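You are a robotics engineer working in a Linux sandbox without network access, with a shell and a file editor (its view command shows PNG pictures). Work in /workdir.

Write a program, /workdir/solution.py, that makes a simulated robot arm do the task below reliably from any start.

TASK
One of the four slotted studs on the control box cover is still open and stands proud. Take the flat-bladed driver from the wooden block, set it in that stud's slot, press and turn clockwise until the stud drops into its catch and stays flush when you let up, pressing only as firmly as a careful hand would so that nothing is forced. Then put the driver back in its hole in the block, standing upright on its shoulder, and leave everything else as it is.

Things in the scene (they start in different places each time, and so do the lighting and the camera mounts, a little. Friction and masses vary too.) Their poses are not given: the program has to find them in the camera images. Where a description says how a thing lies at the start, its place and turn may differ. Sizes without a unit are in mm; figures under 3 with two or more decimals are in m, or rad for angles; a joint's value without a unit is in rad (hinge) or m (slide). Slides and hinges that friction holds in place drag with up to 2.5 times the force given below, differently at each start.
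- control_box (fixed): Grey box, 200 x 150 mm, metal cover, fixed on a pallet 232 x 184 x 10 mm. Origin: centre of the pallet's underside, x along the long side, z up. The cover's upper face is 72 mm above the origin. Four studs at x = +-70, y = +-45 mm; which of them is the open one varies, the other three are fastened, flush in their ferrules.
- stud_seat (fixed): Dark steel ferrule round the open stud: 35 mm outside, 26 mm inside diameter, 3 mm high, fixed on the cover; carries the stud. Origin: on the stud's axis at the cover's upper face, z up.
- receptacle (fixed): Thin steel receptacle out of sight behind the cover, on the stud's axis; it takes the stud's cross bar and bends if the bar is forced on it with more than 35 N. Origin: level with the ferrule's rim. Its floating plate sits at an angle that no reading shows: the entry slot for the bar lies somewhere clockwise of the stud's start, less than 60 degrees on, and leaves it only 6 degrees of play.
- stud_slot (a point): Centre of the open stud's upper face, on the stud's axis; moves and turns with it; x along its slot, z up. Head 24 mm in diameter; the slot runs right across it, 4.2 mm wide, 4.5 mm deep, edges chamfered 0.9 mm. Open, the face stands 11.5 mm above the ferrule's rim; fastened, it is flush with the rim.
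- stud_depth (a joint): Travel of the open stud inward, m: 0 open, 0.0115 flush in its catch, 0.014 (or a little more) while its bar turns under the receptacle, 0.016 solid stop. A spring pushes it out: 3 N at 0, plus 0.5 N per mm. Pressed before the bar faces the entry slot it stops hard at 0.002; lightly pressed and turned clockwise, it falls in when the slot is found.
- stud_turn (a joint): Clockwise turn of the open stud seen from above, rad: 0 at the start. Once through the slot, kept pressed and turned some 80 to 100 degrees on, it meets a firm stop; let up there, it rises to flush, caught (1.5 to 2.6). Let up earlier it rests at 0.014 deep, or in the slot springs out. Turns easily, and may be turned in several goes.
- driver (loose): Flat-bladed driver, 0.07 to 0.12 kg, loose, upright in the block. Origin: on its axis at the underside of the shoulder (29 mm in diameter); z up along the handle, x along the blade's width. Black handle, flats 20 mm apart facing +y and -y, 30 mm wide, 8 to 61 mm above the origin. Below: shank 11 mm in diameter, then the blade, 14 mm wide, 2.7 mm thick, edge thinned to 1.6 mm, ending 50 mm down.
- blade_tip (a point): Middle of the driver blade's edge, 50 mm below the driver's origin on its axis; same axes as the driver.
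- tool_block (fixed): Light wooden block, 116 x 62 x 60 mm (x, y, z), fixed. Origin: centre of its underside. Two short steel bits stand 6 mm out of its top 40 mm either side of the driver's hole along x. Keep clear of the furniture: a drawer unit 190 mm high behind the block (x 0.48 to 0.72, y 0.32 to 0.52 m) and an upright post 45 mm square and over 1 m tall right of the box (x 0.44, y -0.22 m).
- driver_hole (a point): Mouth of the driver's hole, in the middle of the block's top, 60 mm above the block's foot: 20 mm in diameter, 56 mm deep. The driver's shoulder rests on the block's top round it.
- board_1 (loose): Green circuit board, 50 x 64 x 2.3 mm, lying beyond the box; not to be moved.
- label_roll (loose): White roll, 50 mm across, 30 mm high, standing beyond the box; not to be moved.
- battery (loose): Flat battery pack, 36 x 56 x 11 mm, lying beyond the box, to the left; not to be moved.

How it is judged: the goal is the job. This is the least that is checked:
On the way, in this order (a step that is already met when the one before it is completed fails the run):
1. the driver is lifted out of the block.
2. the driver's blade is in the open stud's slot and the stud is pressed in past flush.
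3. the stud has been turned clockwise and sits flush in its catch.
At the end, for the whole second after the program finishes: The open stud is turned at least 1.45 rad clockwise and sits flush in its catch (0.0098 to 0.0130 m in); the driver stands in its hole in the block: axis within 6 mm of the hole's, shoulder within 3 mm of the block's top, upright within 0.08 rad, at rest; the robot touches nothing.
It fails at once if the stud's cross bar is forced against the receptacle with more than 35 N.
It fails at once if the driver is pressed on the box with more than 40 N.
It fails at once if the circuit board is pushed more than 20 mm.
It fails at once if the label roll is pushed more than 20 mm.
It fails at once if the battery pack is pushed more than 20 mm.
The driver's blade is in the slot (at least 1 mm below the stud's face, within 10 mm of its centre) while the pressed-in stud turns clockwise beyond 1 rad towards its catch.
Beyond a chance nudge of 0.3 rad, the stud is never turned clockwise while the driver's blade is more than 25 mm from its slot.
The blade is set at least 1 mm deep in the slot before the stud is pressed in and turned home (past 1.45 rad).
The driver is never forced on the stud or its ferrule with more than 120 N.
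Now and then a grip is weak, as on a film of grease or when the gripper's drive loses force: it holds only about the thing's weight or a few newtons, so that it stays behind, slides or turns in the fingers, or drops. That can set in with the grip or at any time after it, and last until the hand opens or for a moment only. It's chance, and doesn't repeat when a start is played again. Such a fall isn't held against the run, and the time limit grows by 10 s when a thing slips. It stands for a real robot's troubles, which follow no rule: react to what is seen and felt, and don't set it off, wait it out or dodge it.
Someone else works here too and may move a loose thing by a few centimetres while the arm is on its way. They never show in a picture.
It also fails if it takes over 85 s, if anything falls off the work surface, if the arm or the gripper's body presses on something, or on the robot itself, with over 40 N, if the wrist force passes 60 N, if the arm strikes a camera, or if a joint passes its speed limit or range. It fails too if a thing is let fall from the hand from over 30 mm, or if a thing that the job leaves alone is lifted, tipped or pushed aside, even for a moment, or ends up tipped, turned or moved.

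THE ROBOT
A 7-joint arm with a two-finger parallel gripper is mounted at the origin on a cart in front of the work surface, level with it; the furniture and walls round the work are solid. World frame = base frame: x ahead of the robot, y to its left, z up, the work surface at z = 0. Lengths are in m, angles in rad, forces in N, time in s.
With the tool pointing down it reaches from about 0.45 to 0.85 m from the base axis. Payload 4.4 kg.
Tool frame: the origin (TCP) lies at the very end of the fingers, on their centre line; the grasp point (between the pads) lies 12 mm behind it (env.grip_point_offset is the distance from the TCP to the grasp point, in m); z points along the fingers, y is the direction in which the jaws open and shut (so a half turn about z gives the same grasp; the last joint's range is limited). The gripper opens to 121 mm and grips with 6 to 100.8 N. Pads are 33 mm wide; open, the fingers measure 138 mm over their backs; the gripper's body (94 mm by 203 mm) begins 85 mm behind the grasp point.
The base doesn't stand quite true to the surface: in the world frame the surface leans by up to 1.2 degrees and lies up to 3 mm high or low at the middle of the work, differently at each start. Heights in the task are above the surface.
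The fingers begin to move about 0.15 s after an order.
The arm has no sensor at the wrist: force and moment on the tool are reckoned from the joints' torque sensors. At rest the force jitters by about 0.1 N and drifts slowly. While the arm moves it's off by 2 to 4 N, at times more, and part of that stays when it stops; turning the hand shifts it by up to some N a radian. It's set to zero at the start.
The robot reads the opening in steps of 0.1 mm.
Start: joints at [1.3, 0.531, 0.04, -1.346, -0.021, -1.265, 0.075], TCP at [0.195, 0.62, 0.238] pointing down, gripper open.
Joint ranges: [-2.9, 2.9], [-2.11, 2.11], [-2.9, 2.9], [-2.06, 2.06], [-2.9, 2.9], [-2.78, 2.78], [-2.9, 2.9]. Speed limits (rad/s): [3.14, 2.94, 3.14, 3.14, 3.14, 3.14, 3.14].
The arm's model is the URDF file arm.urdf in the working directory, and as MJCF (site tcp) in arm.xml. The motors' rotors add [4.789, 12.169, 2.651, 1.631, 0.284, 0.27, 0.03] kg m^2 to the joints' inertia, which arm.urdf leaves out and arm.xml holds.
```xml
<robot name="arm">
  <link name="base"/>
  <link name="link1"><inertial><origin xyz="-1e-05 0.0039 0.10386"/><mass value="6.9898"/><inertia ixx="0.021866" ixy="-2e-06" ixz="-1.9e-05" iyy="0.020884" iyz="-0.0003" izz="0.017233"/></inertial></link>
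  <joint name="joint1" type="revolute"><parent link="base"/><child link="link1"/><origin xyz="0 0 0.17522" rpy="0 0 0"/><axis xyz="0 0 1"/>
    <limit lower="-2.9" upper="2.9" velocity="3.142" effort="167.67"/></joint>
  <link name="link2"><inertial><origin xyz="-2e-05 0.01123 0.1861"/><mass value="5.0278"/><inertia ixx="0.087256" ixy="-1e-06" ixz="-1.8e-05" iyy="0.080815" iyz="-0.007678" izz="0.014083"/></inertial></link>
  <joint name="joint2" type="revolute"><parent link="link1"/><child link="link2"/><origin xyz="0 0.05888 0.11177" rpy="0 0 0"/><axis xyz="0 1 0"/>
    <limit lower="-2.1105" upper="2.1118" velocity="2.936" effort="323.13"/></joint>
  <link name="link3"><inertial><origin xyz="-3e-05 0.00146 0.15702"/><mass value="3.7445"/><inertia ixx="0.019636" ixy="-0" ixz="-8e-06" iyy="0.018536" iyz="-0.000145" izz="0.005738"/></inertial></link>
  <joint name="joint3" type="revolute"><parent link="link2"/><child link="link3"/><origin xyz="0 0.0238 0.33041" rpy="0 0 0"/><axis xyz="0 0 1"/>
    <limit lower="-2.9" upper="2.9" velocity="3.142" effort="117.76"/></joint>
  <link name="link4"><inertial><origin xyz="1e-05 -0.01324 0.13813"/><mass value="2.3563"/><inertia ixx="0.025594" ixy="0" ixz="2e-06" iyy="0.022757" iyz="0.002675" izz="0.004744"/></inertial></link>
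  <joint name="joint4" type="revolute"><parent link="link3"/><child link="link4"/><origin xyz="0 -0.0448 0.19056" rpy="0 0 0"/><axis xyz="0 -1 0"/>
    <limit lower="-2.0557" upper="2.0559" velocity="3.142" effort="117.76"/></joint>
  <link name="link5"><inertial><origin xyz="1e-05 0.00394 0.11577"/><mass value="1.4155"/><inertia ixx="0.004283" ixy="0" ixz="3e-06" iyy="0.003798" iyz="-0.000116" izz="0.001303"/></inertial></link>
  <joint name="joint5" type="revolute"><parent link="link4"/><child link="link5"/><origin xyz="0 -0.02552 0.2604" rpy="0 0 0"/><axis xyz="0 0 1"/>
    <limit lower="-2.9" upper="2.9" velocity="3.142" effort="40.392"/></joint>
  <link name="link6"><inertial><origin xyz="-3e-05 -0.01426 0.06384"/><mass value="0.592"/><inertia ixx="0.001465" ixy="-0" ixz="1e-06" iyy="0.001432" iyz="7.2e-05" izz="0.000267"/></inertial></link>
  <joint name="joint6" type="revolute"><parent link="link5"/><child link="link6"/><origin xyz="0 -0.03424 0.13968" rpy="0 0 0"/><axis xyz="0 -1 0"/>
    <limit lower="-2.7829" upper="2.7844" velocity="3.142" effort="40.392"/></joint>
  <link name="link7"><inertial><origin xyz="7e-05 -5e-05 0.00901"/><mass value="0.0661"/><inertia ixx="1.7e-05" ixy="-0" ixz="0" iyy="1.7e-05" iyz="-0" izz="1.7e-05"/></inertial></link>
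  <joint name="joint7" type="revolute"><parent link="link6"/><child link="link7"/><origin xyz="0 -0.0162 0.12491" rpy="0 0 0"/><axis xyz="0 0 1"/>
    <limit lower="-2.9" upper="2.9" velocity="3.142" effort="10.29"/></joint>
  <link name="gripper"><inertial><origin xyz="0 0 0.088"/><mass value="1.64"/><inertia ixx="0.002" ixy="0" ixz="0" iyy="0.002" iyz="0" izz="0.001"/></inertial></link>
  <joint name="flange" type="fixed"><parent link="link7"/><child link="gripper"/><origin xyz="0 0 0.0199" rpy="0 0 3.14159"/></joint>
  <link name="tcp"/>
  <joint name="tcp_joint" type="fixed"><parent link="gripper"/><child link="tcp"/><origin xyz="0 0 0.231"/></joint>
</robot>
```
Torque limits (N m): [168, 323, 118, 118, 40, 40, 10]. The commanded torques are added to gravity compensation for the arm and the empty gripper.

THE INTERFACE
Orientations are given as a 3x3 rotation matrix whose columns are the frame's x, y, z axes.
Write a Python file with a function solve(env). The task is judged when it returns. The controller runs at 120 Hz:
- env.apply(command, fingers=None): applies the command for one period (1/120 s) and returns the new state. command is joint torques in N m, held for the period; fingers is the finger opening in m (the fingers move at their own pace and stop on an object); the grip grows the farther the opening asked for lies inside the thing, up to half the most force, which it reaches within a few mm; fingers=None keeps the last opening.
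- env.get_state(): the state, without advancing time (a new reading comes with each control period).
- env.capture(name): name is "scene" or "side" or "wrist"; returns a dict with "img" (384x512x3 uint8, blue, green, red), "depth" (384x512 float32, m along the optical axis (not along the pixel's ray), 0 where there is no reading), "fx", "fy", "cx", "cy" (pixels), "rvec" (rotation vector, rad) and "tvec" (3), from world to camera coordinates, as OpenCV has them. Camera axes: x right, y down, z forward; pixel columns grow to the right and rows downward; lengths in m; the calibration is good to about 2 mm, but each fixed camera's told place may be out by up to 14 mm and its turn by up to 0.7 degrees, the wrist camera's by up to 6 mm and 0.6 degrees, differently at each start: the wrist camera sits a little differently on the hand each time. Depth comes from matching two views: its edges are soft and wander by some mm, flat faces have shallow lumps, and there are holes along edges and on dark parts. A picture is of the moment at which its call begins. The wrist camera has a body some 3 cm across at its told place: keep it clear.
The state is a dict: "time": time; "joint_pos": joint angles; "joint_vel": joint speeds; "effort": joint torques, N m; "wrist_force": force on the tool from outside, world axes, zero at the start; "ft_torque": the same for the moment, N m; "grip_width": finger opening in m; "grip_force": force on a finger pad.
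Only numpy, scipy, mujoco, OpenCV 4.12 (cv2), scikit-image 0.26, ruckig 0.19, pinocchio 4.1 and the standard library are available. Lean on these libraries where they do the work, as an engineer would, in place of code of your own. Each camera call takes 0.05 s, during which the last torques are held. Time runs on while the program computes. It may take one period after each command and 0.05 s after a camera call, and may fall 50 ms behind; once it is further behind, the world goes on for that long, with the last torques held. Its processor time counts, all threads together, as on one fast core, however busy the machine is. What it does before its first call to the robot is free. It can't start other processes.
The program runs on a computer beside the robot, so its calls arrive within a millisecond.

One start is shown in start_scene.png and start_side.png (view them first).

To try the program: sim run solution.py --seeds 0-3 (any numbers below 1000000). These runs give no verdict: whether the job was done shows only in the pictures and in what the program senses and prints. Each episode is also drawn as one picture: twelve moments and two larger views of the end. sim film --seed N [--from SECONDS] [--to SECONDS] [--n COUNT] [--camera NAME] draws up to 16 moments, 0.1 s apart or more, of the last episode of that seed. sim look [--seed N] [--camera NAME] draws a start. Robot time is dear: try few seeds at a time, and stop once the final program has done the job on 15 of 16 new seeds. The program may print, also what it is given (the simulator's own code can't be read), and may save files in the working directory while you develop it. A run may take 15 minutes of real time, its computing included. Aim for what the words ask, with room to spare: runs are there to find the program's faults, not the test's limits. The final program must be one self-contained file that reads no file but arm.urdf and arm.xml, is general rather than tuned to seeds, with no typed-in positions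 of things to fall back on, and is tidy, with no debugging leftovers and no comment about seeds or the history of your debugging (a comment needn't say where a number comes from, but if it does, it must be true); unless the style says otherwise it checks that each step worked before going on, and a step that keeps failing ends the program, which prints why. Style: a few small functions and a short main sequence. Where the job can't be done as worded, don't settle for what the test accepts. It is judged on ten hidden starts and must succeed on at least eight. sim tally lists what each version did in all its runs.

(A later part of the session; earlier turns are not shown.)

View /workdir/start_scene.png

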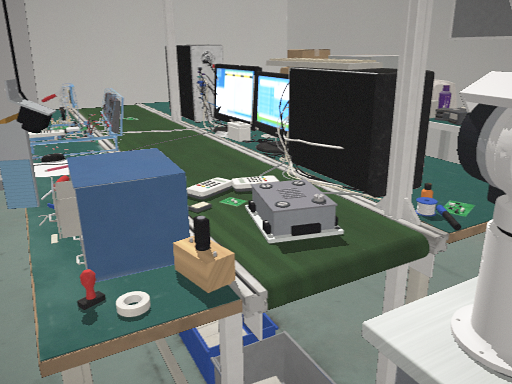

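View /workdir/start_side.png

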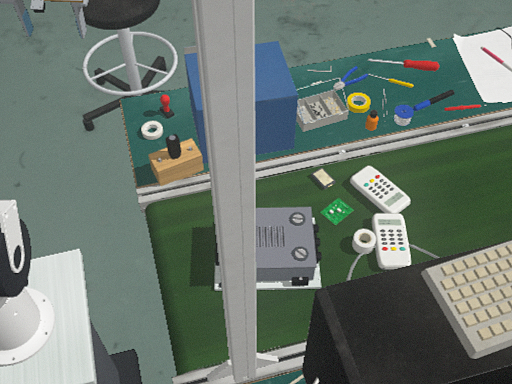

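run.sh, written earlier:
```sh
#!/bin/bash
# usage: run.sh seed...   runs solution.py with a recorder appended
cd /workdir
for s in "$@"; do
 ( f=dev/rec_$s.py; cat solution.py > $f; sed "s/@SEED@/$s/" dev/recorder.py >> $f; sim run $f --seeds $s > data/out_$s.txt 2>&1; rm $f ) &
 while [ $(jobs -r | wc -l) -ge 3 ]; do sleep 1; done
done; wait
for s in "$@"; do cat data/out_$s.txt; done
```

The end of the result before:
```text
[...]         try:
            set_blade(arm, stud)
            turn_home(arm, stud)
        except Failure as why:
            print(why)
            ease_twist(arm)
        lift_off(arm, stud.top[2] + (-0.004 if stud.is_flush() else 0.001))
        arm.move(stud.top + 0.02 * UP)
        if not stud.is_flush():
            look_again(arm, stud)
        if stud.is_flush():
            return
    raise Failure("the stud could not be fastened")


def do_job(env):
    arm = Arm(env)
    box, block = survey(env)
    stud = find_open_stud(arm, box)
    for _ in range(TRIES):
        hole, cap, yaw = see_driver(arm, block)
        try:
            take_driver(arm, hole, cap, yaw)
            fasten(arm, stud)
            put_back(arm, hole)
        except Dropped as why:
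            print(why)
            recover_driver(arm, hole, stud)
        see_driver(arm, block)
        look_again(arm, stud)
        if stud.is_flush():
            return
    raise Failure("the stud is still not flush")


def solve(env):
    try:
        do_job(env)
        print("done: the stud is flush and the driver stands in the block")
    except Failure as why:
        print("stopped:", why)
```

```bash
cd /workdir; sed 's/+ 10.5/+ 11.5/' dev/inj_weak.py > dev/inj_mid.py
cat > dev/inj_end.py <<'E'


_solve0, _home0, FLAG = solve, turn_home, []
def turn_home(arm, stud):
    _home0(arm, stud); FLAG.append(1); arm.hold(0.3)
def solve(env):
    class Inj:
        over = False
        def __getattr__(s, k): return getattr(env, k)
        def apply(s, t, f=None):
            if FLAG and not s.over:
                if f > 0.021: s.over = True
                else: f = 0.02045
            return env.apply(t, f)
    _solve0(Inj())
E
sed -i 's/0.0203/0.02045/' dev/inj_mid.py
(INJ=mid dev/run.sh 58 >data/a.txt &  INJ=end dev/run.sh 66 > data/b.txt; wait); cat data/a.txt data/b.txt | grep -v "1 run\|printed\|DBG top\|calib"
```

```text
seed 58: ran (52.67 s, 0.18 s of it while the program computed)
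  peaks (forces smoothed over 0.04 s; joint_speed as a share of its limit): {'wrist_N': 15.76, 'joint_speed': 0.54}
    DBG stud [ 0.4855 -0.0729  0.0829] 0.566 1e-04
    DBG stud [ 0.4897 -0.0725  0.083 ] 0.566 -1e-04
    DBG hole [0.4003 0.3095 0.0627] [ 0.0014 -0.0016  0.0621] 0.483
    DBG seated [ 0.0152 -0.1122 -0.0236] 0.019817
    DBG held 12.5 [ 0.     -0.      0.0013] 50 0.0198 
    DBG held 13.2 [ 0.0002 -0.0002 -0.0023] 50 0.0198 
    DBG held 14.7 [ 0.0004 -0.0002 -0.0048] 50 0.0198 
    DBG held 16.9 [ 0.0003 -0.0003  0.0019] 50 0.0198 
    DBG contact [16.875   0.0019 -0.      0.     -1.1153 -0.0762]
    DBG turned 20.0 [0.9635 0.1056 0.0042]
    DBG in 21.75 0.016156788158835814
    DBG held 21.9 [ 0.0001 -0.0003  0.0053] 50 0.0198 
    the grip or the press gave way during the turn
    DBG held 24.1 [0.0001 0.0183 0.0007] 0 0.0205 SLIP
    the driver slipped; gripping it again at 24.1 s
    DBG held 27.8 [0.0004 0.0092 0.0004] 0 0.0205 SLIP
    DBG held 29.1 [ 0.0005 -0.0004 -0.0035] 50 0.0198 SLIP
    DBG held 29.6 [ 0.0005 -0.0004  0.0026] 50 0.0198 
    DBG stud [ 0.4872 -0.0702  0.069 ] -0.78 0.0139
    DBG held 32.2 [ 0.0006 -0.0004 -0.0026] 50 0.0198 
    DBG held 33.9 [ 0.0006 -0.0004 -0.0033] 50 0.0198 
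    DBG contact [33.9333  0.0139 -0.      0.     -0.2446  0.2079]
    DBG turned 33.9 [ 0.      0.     -0.0012]
    DBG in 34.7583 0.016213682851581184
    DBG held 34.9 [ 0.0004 -0.0004 -0.0056] 50 0.0198 
    DBG turned 37.1 [1.0012 0.0956 0.0039]
    DBG turned 38.1 [0.4688 0.0972 0.0428]
    DBG let up 39.025 0.016158499971975222 0.010542114963389245
    DBG held 39.5 [ 0.0005 -0.0004  0.0033] 50 0.0198 
    DBG held 41.9 [ 0.0006 -0.0003 -0.002 ] 50 0.0198 
    DBG held 43.8 [ 0.0005 -0.0004 -0.0002] 50 0.0198 
    DBG put [-0.0001  0.0001 -0.0495]
    DBG hole [0.4001 0.3092 0.0627] [ 0.0006 -0.0004  0.0622] -0.0
    DBG stud [ 0.4874 -0.0702  0.0715] 1.232 0.0115
    done: the stud is flush and the driver stands in the block
seed 58 drawn, picture: /workdir/pics/film_42_58.png
seed 66: ran (43.53 s, 0.16 s of it while the program computed)
  peaks (forces smoothed over 0.04 s; joint_speed as a share of its limit): {'wrist_N': 15.83, 'joint_speed': 0.51}
    DBG stud [ 0.5561 -0.0677  0.08  ] 0.091 -1e-04
    DBG stud [ 0.5581 -0.0627  0.0801] 0.084 -0.0002
    DBG hole [0.402  0.3162 0.0599] [ 0.0008 -0.0018  0.0623] 0.228
    DBG seated [ 0.0143 -0.1123  0.0012] 0.019817
    DBG held 12.5 [-0.     -0.     -0.0116] 50 0.0198 
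    DBG held 13.2 [-0.     -0.0002  0.0055] 50 0.0198 
    DBG held 14.7 [-0.0001 -0.0002 -0.0034] 50 0.0198 
    DBG held 16.7 [-0.0001 -0.0003  0.0019] 50 0.0198 
    DBG contact [16.7167  0.0021 -0.      0.     -0.6213  0.0331]
    DBG turned 19.4 [0.8279 0.0781 0.0006]
    DBG in 20.9583 0.01630178778762867
    DBG held 21.1 [-0.0001 -0.0003 -0.0089] 50 0.0198 
    DBG turned 23.3 [1.0012 0.0719 0.0029]
    DBG turned 25.2 [0.87   0.0722 0.0411]
    DBG let up 26.375 0.016295259339067905 0.011488059520778754
    DBG held 27.1 [-0.0001  0.0084  0.0155] 0 0.0205 SLIP
    the driver slipped; gripping it again at 27.1 s
    DBG held 28.1 [ 0.      0.0084 -0.0061] 1 0.0205 
    DBG held 29.5 [ 0.0013  0.0013 -0.0177] 50 0.0205 SLIP
    DBG held 29.9 [0.0007 0.0014 0.0024] 50 0.0198 
    DBG held 32.6 [ 0.0008  0.0014 -0.0084] 50 0.0198 
    DBG held 34.6 [ 0.0007  0.0014 -0.011 ] 50 0.0198 
    DBG put [-0.0002  0.0002 -0.0496]
    DBG hole [0.4021 0.3163 0.0599] [ 0.0002 -0.001   0.0623] -0.027
    DBG stud [ 0.5541 -0.064   0.0684] 0.895 0.0114
    done: the stud is flush and the driver stands in the block
seed 66 drawn, picture: /workdir/pics/film_43_66.png
```

```bash
cd /workdir; diff <(grep -v 'print("DBG' dev/main.py) solution.py && echo same; grep -c DBG solution.py; md5sum solution.py; sim run solution.py --seeds 1000-1003
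```

```text
same
0
c85ae025f7f5575240db0817f2af7ae3  solution.py
seed 1000: ran (40.33 s)
  peaks (forces smoothed over 0.04 s; joint_speed as a share of its limit): {'wrist_N': 14.61, 'joint_speed': 0.51}
  printed:
    done: the stud is flush and the driver stands in the block
seed 1001: ran (40.48 s)
  peaks (forces smoothed over 0.04 s; joint_speed as a share of its limit): {'wrist_N': 15.6, 'joint_speed': 0.5}
  printed:
    done: the stud is flush and the driver stands in the block
seed 1002: ran (39.07 s)
  peaks (forces smoothed over 0.04 s; joint_speed as a share of its limit): {'wrist_N': 16.46, 'joint_speed': 0.64}
  printed:
    done: the stud is flush and the driver stands in the block
seed 1003: ran (39.18 s)
  peaks (forces smoothed over 0.04 s; joint_speed as a share of its limit): {'wrist_N': 16.1, 'joint_speed': 0.51}
  printed:
    done: the stud is flush and the driver stands in the block
seed 1000 drawn, picture: /workdir/pics/film_47_1000.png
seed 1001 drawn, picture: /workdir/pics/film_47_1001.png
seed 1002 drawn, picture: /workdir/pics/film_47_1002.png
seed 1003 drawn, picture: /workdir/pics/film_47_1003.png
4 run
```

View /workdir/pics/film_47_1002.png

```bash
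cd /workdir; sim run solution.py --seeds 1004-1007 | grep -v "drawn\|printed"
```

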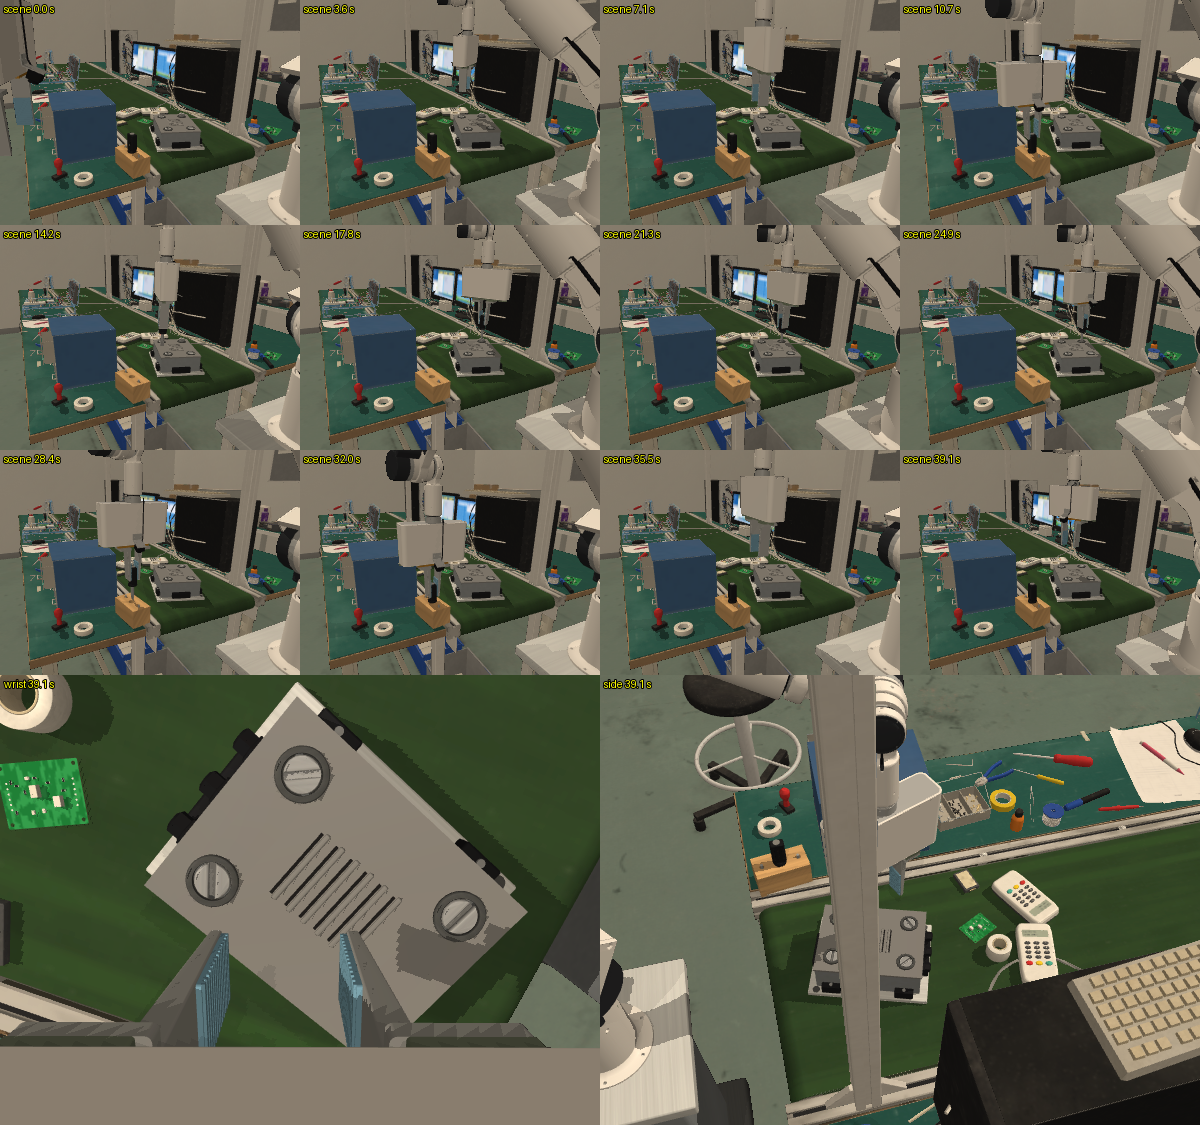

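```text
seed 1004: ran (40.42 s)
  peaks (forces smoothed over 0.04 s; joint_speed as a share of its limit): {'wrist_N': 15.21, 'joint_speed': 0.53}
    done: the stud is flush and the driver stands in the block
seed 1005: ran (40.84 s)
  peaks (forces smoothed over 0.04 s; joint_speed as a share of its limit): {'wrist_N': 14.86, 'joint_speed': 0.55}
    done: the stud is flush and the driver stands in the block
seed 1006: ran (39.41 s)
  peaks (forces smoothed over 0.04 s; joint_speed as a share of its limit): {'wrist_N': 15.07, 'joint_speed': 0.5}
    done: the stud is flush and the driver stands in the block
seed 1007: ran (40.06 s)
  peaks (forces smoothed over 0.04 s; joint_speed as a share of its limit): {'wrist_N': 15.55, 'joint_speed': 0.52}
    done: the stud is flush and the driver stands in the block
4 run
```

```bash
cd /workdir; sim run solution.py --seeds 1008-1011 | grep -v "drawn\|printed"; sim run solution.py --seeds 1012-1015 | grep -v "drawn\|printed"
```

```text
seed 1008: ran (38.46 s)
  peaks (forces smoothed over 0.04 s; joint_speed as a share of its limit): {'wrist_N': 15.59, 'joint_speed': 0.52}
    done: the stud is flush and the driver stands in the block
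seed 1009: ran (40.23 s)
  peaks (forces smoothed over 0.04 s; joint_speed as a share of its limit): {'wrist_N': 15.57, 'joint_speed': 0.51}
    done: the stud is flush and the driver stands in the block
seed 1010: ran (38.31 s)
  peaks (forces smoothed over 0.04 s; joint_speed as a share of its limit): {'wrist_N': 14.99, 'joint_speed': 0.52}
    done: the stud is flush and the driver stands in the block
seed 1011: ran (43.53 s)
  peaks (forces smoothed over 0.04 s; joint_speed as a share of its limit): {'wrist_N': 14.84, 'joint_speed': 0.5}
    the driver slipped; gripping it again at 19.3 s
    done: the stud is flush and the driver stands in the block
4 run
seed 1012: ran (39.38 s)
  peaks (forces smoothed over 0.04 s; joint_speed as a share of its limit): {'wrist_N': 14.39, 'joint_speed': 0.62}
    done: the stud is flush and the driver stands in the block
seed 1013: ran (39.88 s)
  peaks (forces smoothed over 0.04 s; joint_speed as a share of its limit): {'wrist_N': 15.82, 'joint_speed': 0.51}
    done: the stud is flush and the driver stands in the block
seed 1014: ran (38.4 s)
  peaks (forces smoothed over 0.04 s; joint_speed as a share of its limit): {'wrist_N': 16.12, 'joint_speed': 0.51}
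    done: the stud is flush and the driver stands in the block
seed 1015: ran (41.56 s)
  peaks (forces smoothed over 0.04 s; joint_speed as a share of its limit): {'wrist_N': 14.42, 'joint_speed': 0.5}
    done: the stud is flush and the driver stands in the block
4 run
```

```bash
cd /workdir; python3 - <<'E'
import cv2,glob,numpy as np
t=[]
for s in range(1000,1016):
    im=cv2.imread(sorted(glob.glob(f'pics/film_*_{s}.png'))[-1])
    x=np.hstack([im[690:915,130:430],im[790:1015,700:900]]).copy(); cv2.putText(x,str(s),(2,16),0,.6,(0,255,255),2); t.append(x)
cv2.imwrite('pics/ends.png',np.vstack([np.hstack(t[i:i+4]) for i in range(0,16,4)]))
E
cp $(sim film --seed 1011 --from 16 --to 23 --n 8 --camera wrist | sed 's/picture: //') pics/slip.png; sim tally | tail -40; md5sum solution.py
```

View /workdir/pics/ends.png

View /workdir/pics/slip.png

```text
versions 1-16: 32 runs
version 17, dev/rec_5.py: 1 runs, on seeds 5; peak wrist force 14 N, highest fall 0 mm, largest shift of a thing to be left alone 0 mm
version 18, dev/rec_34.py: 1 runs, on seeds 34; peak wrist force 3 N, highest fall 88 mm, largest shift of a thing to be left alone 0 mm
version 19, dev/rec_33.py: 1 runs, on seeds 33; peak wrist force 17 N, highest fall 0 mm, largest shift of a thing to be left alone 0 mm
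version 20, dev/rec_22.py: 1 runs, on seeds 22; peak wrist force 3 N, highest fall 16 mm, largest shift of a thing to be left alone 0 mm
version 21, dev/rec_30.py: 1 runs, on seeds 30; peak wrist force 15 N, highest fall 1 mm, largest shift of a thing to be left alone 0 mm
version 22, dev/rec_4.py: 1 runs, on seeds 4; peak wrist force 15 N, highest fall 69 mm, largest shift of a thing to be left alone 0 mm
version 23, dev/rec_66.py: 1 runs, on seeds 66; peak wrist force 16 N, highest fall 0 mm, largest shift of a thing to be left alone 0 mm
version 24, dev/rec_58.py: 1 runs, on seeds 58; peak wrist force 15 N, highest fall 0 mm, largest shift of a thing to be left alone 0 mm
version 25, dev/rec_97.py: 1 runs, on seeds 97; peak wrist force 15 N, highest fall 0 mm, largest shift of a thing to be left alone 0 mm
version 26, dev/rec_66.py: 1 runs, on seeds 66; peak wrist force 16 N, highest fall 0 mm, largest shift of a thing to be left alone 0 mm
version 27, dev/rec_58.py: 1 runs, on seeds 58; peak wrist force 16 N, highest fall 0 mm, largest shift of a thing to be left alone 0 mm
version 28, solution.py as it stands: 16 runs, on seeds 1000-1015; peak wrist force 16 N, highest fall 0 mm, largest shift of a thing to be left alone 0 mm
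c85ae025f7f5575240db0817f2af7ae3  solution.py
```

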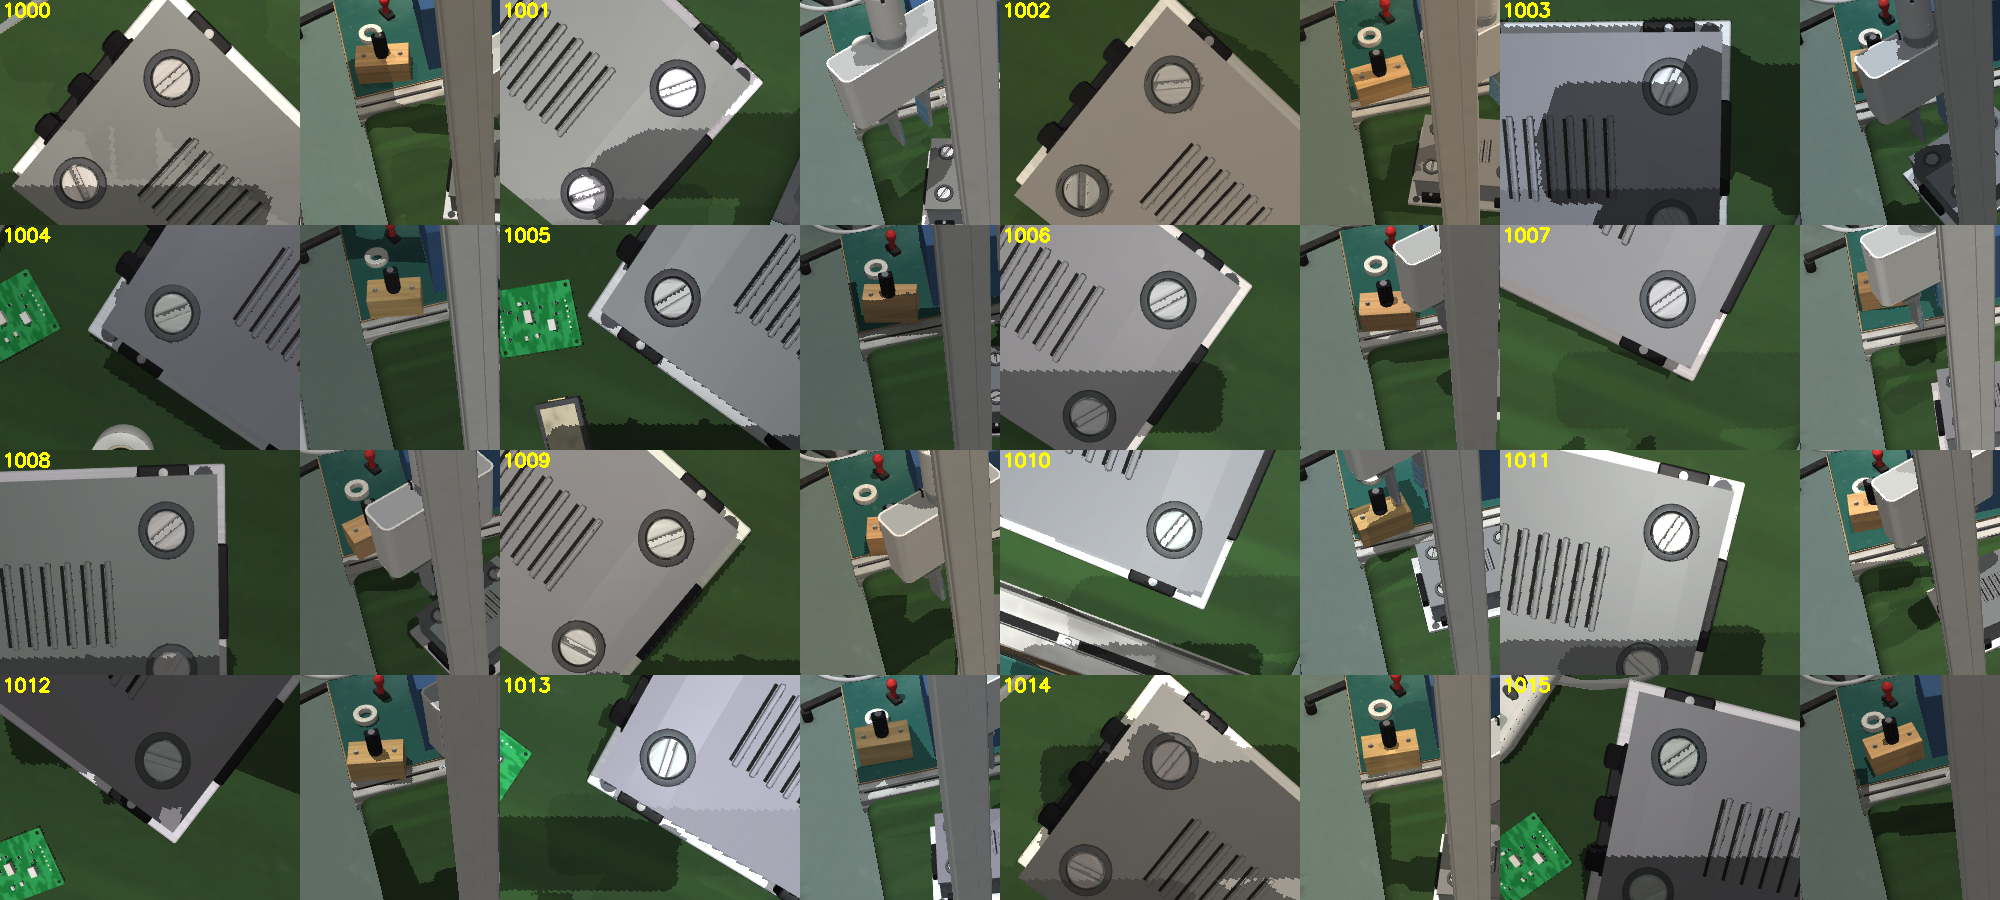

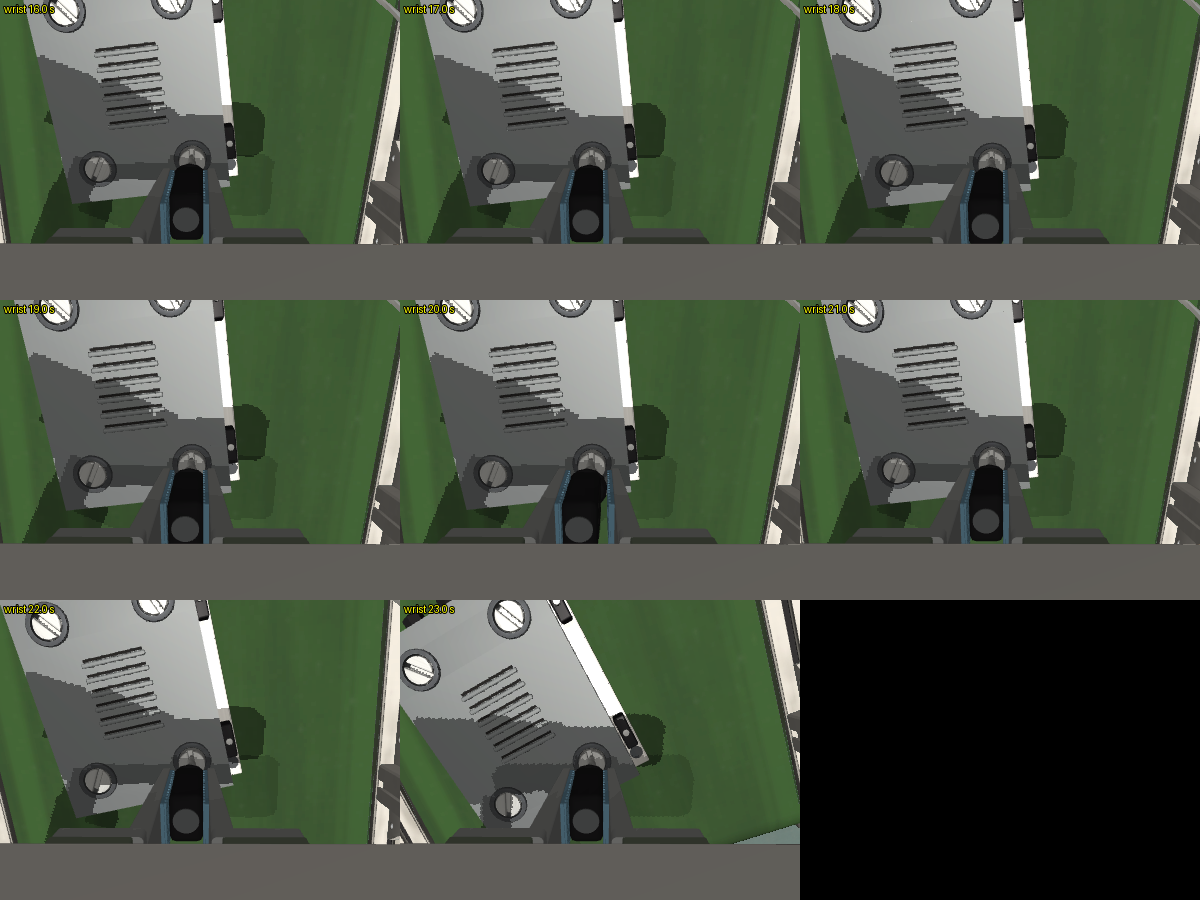

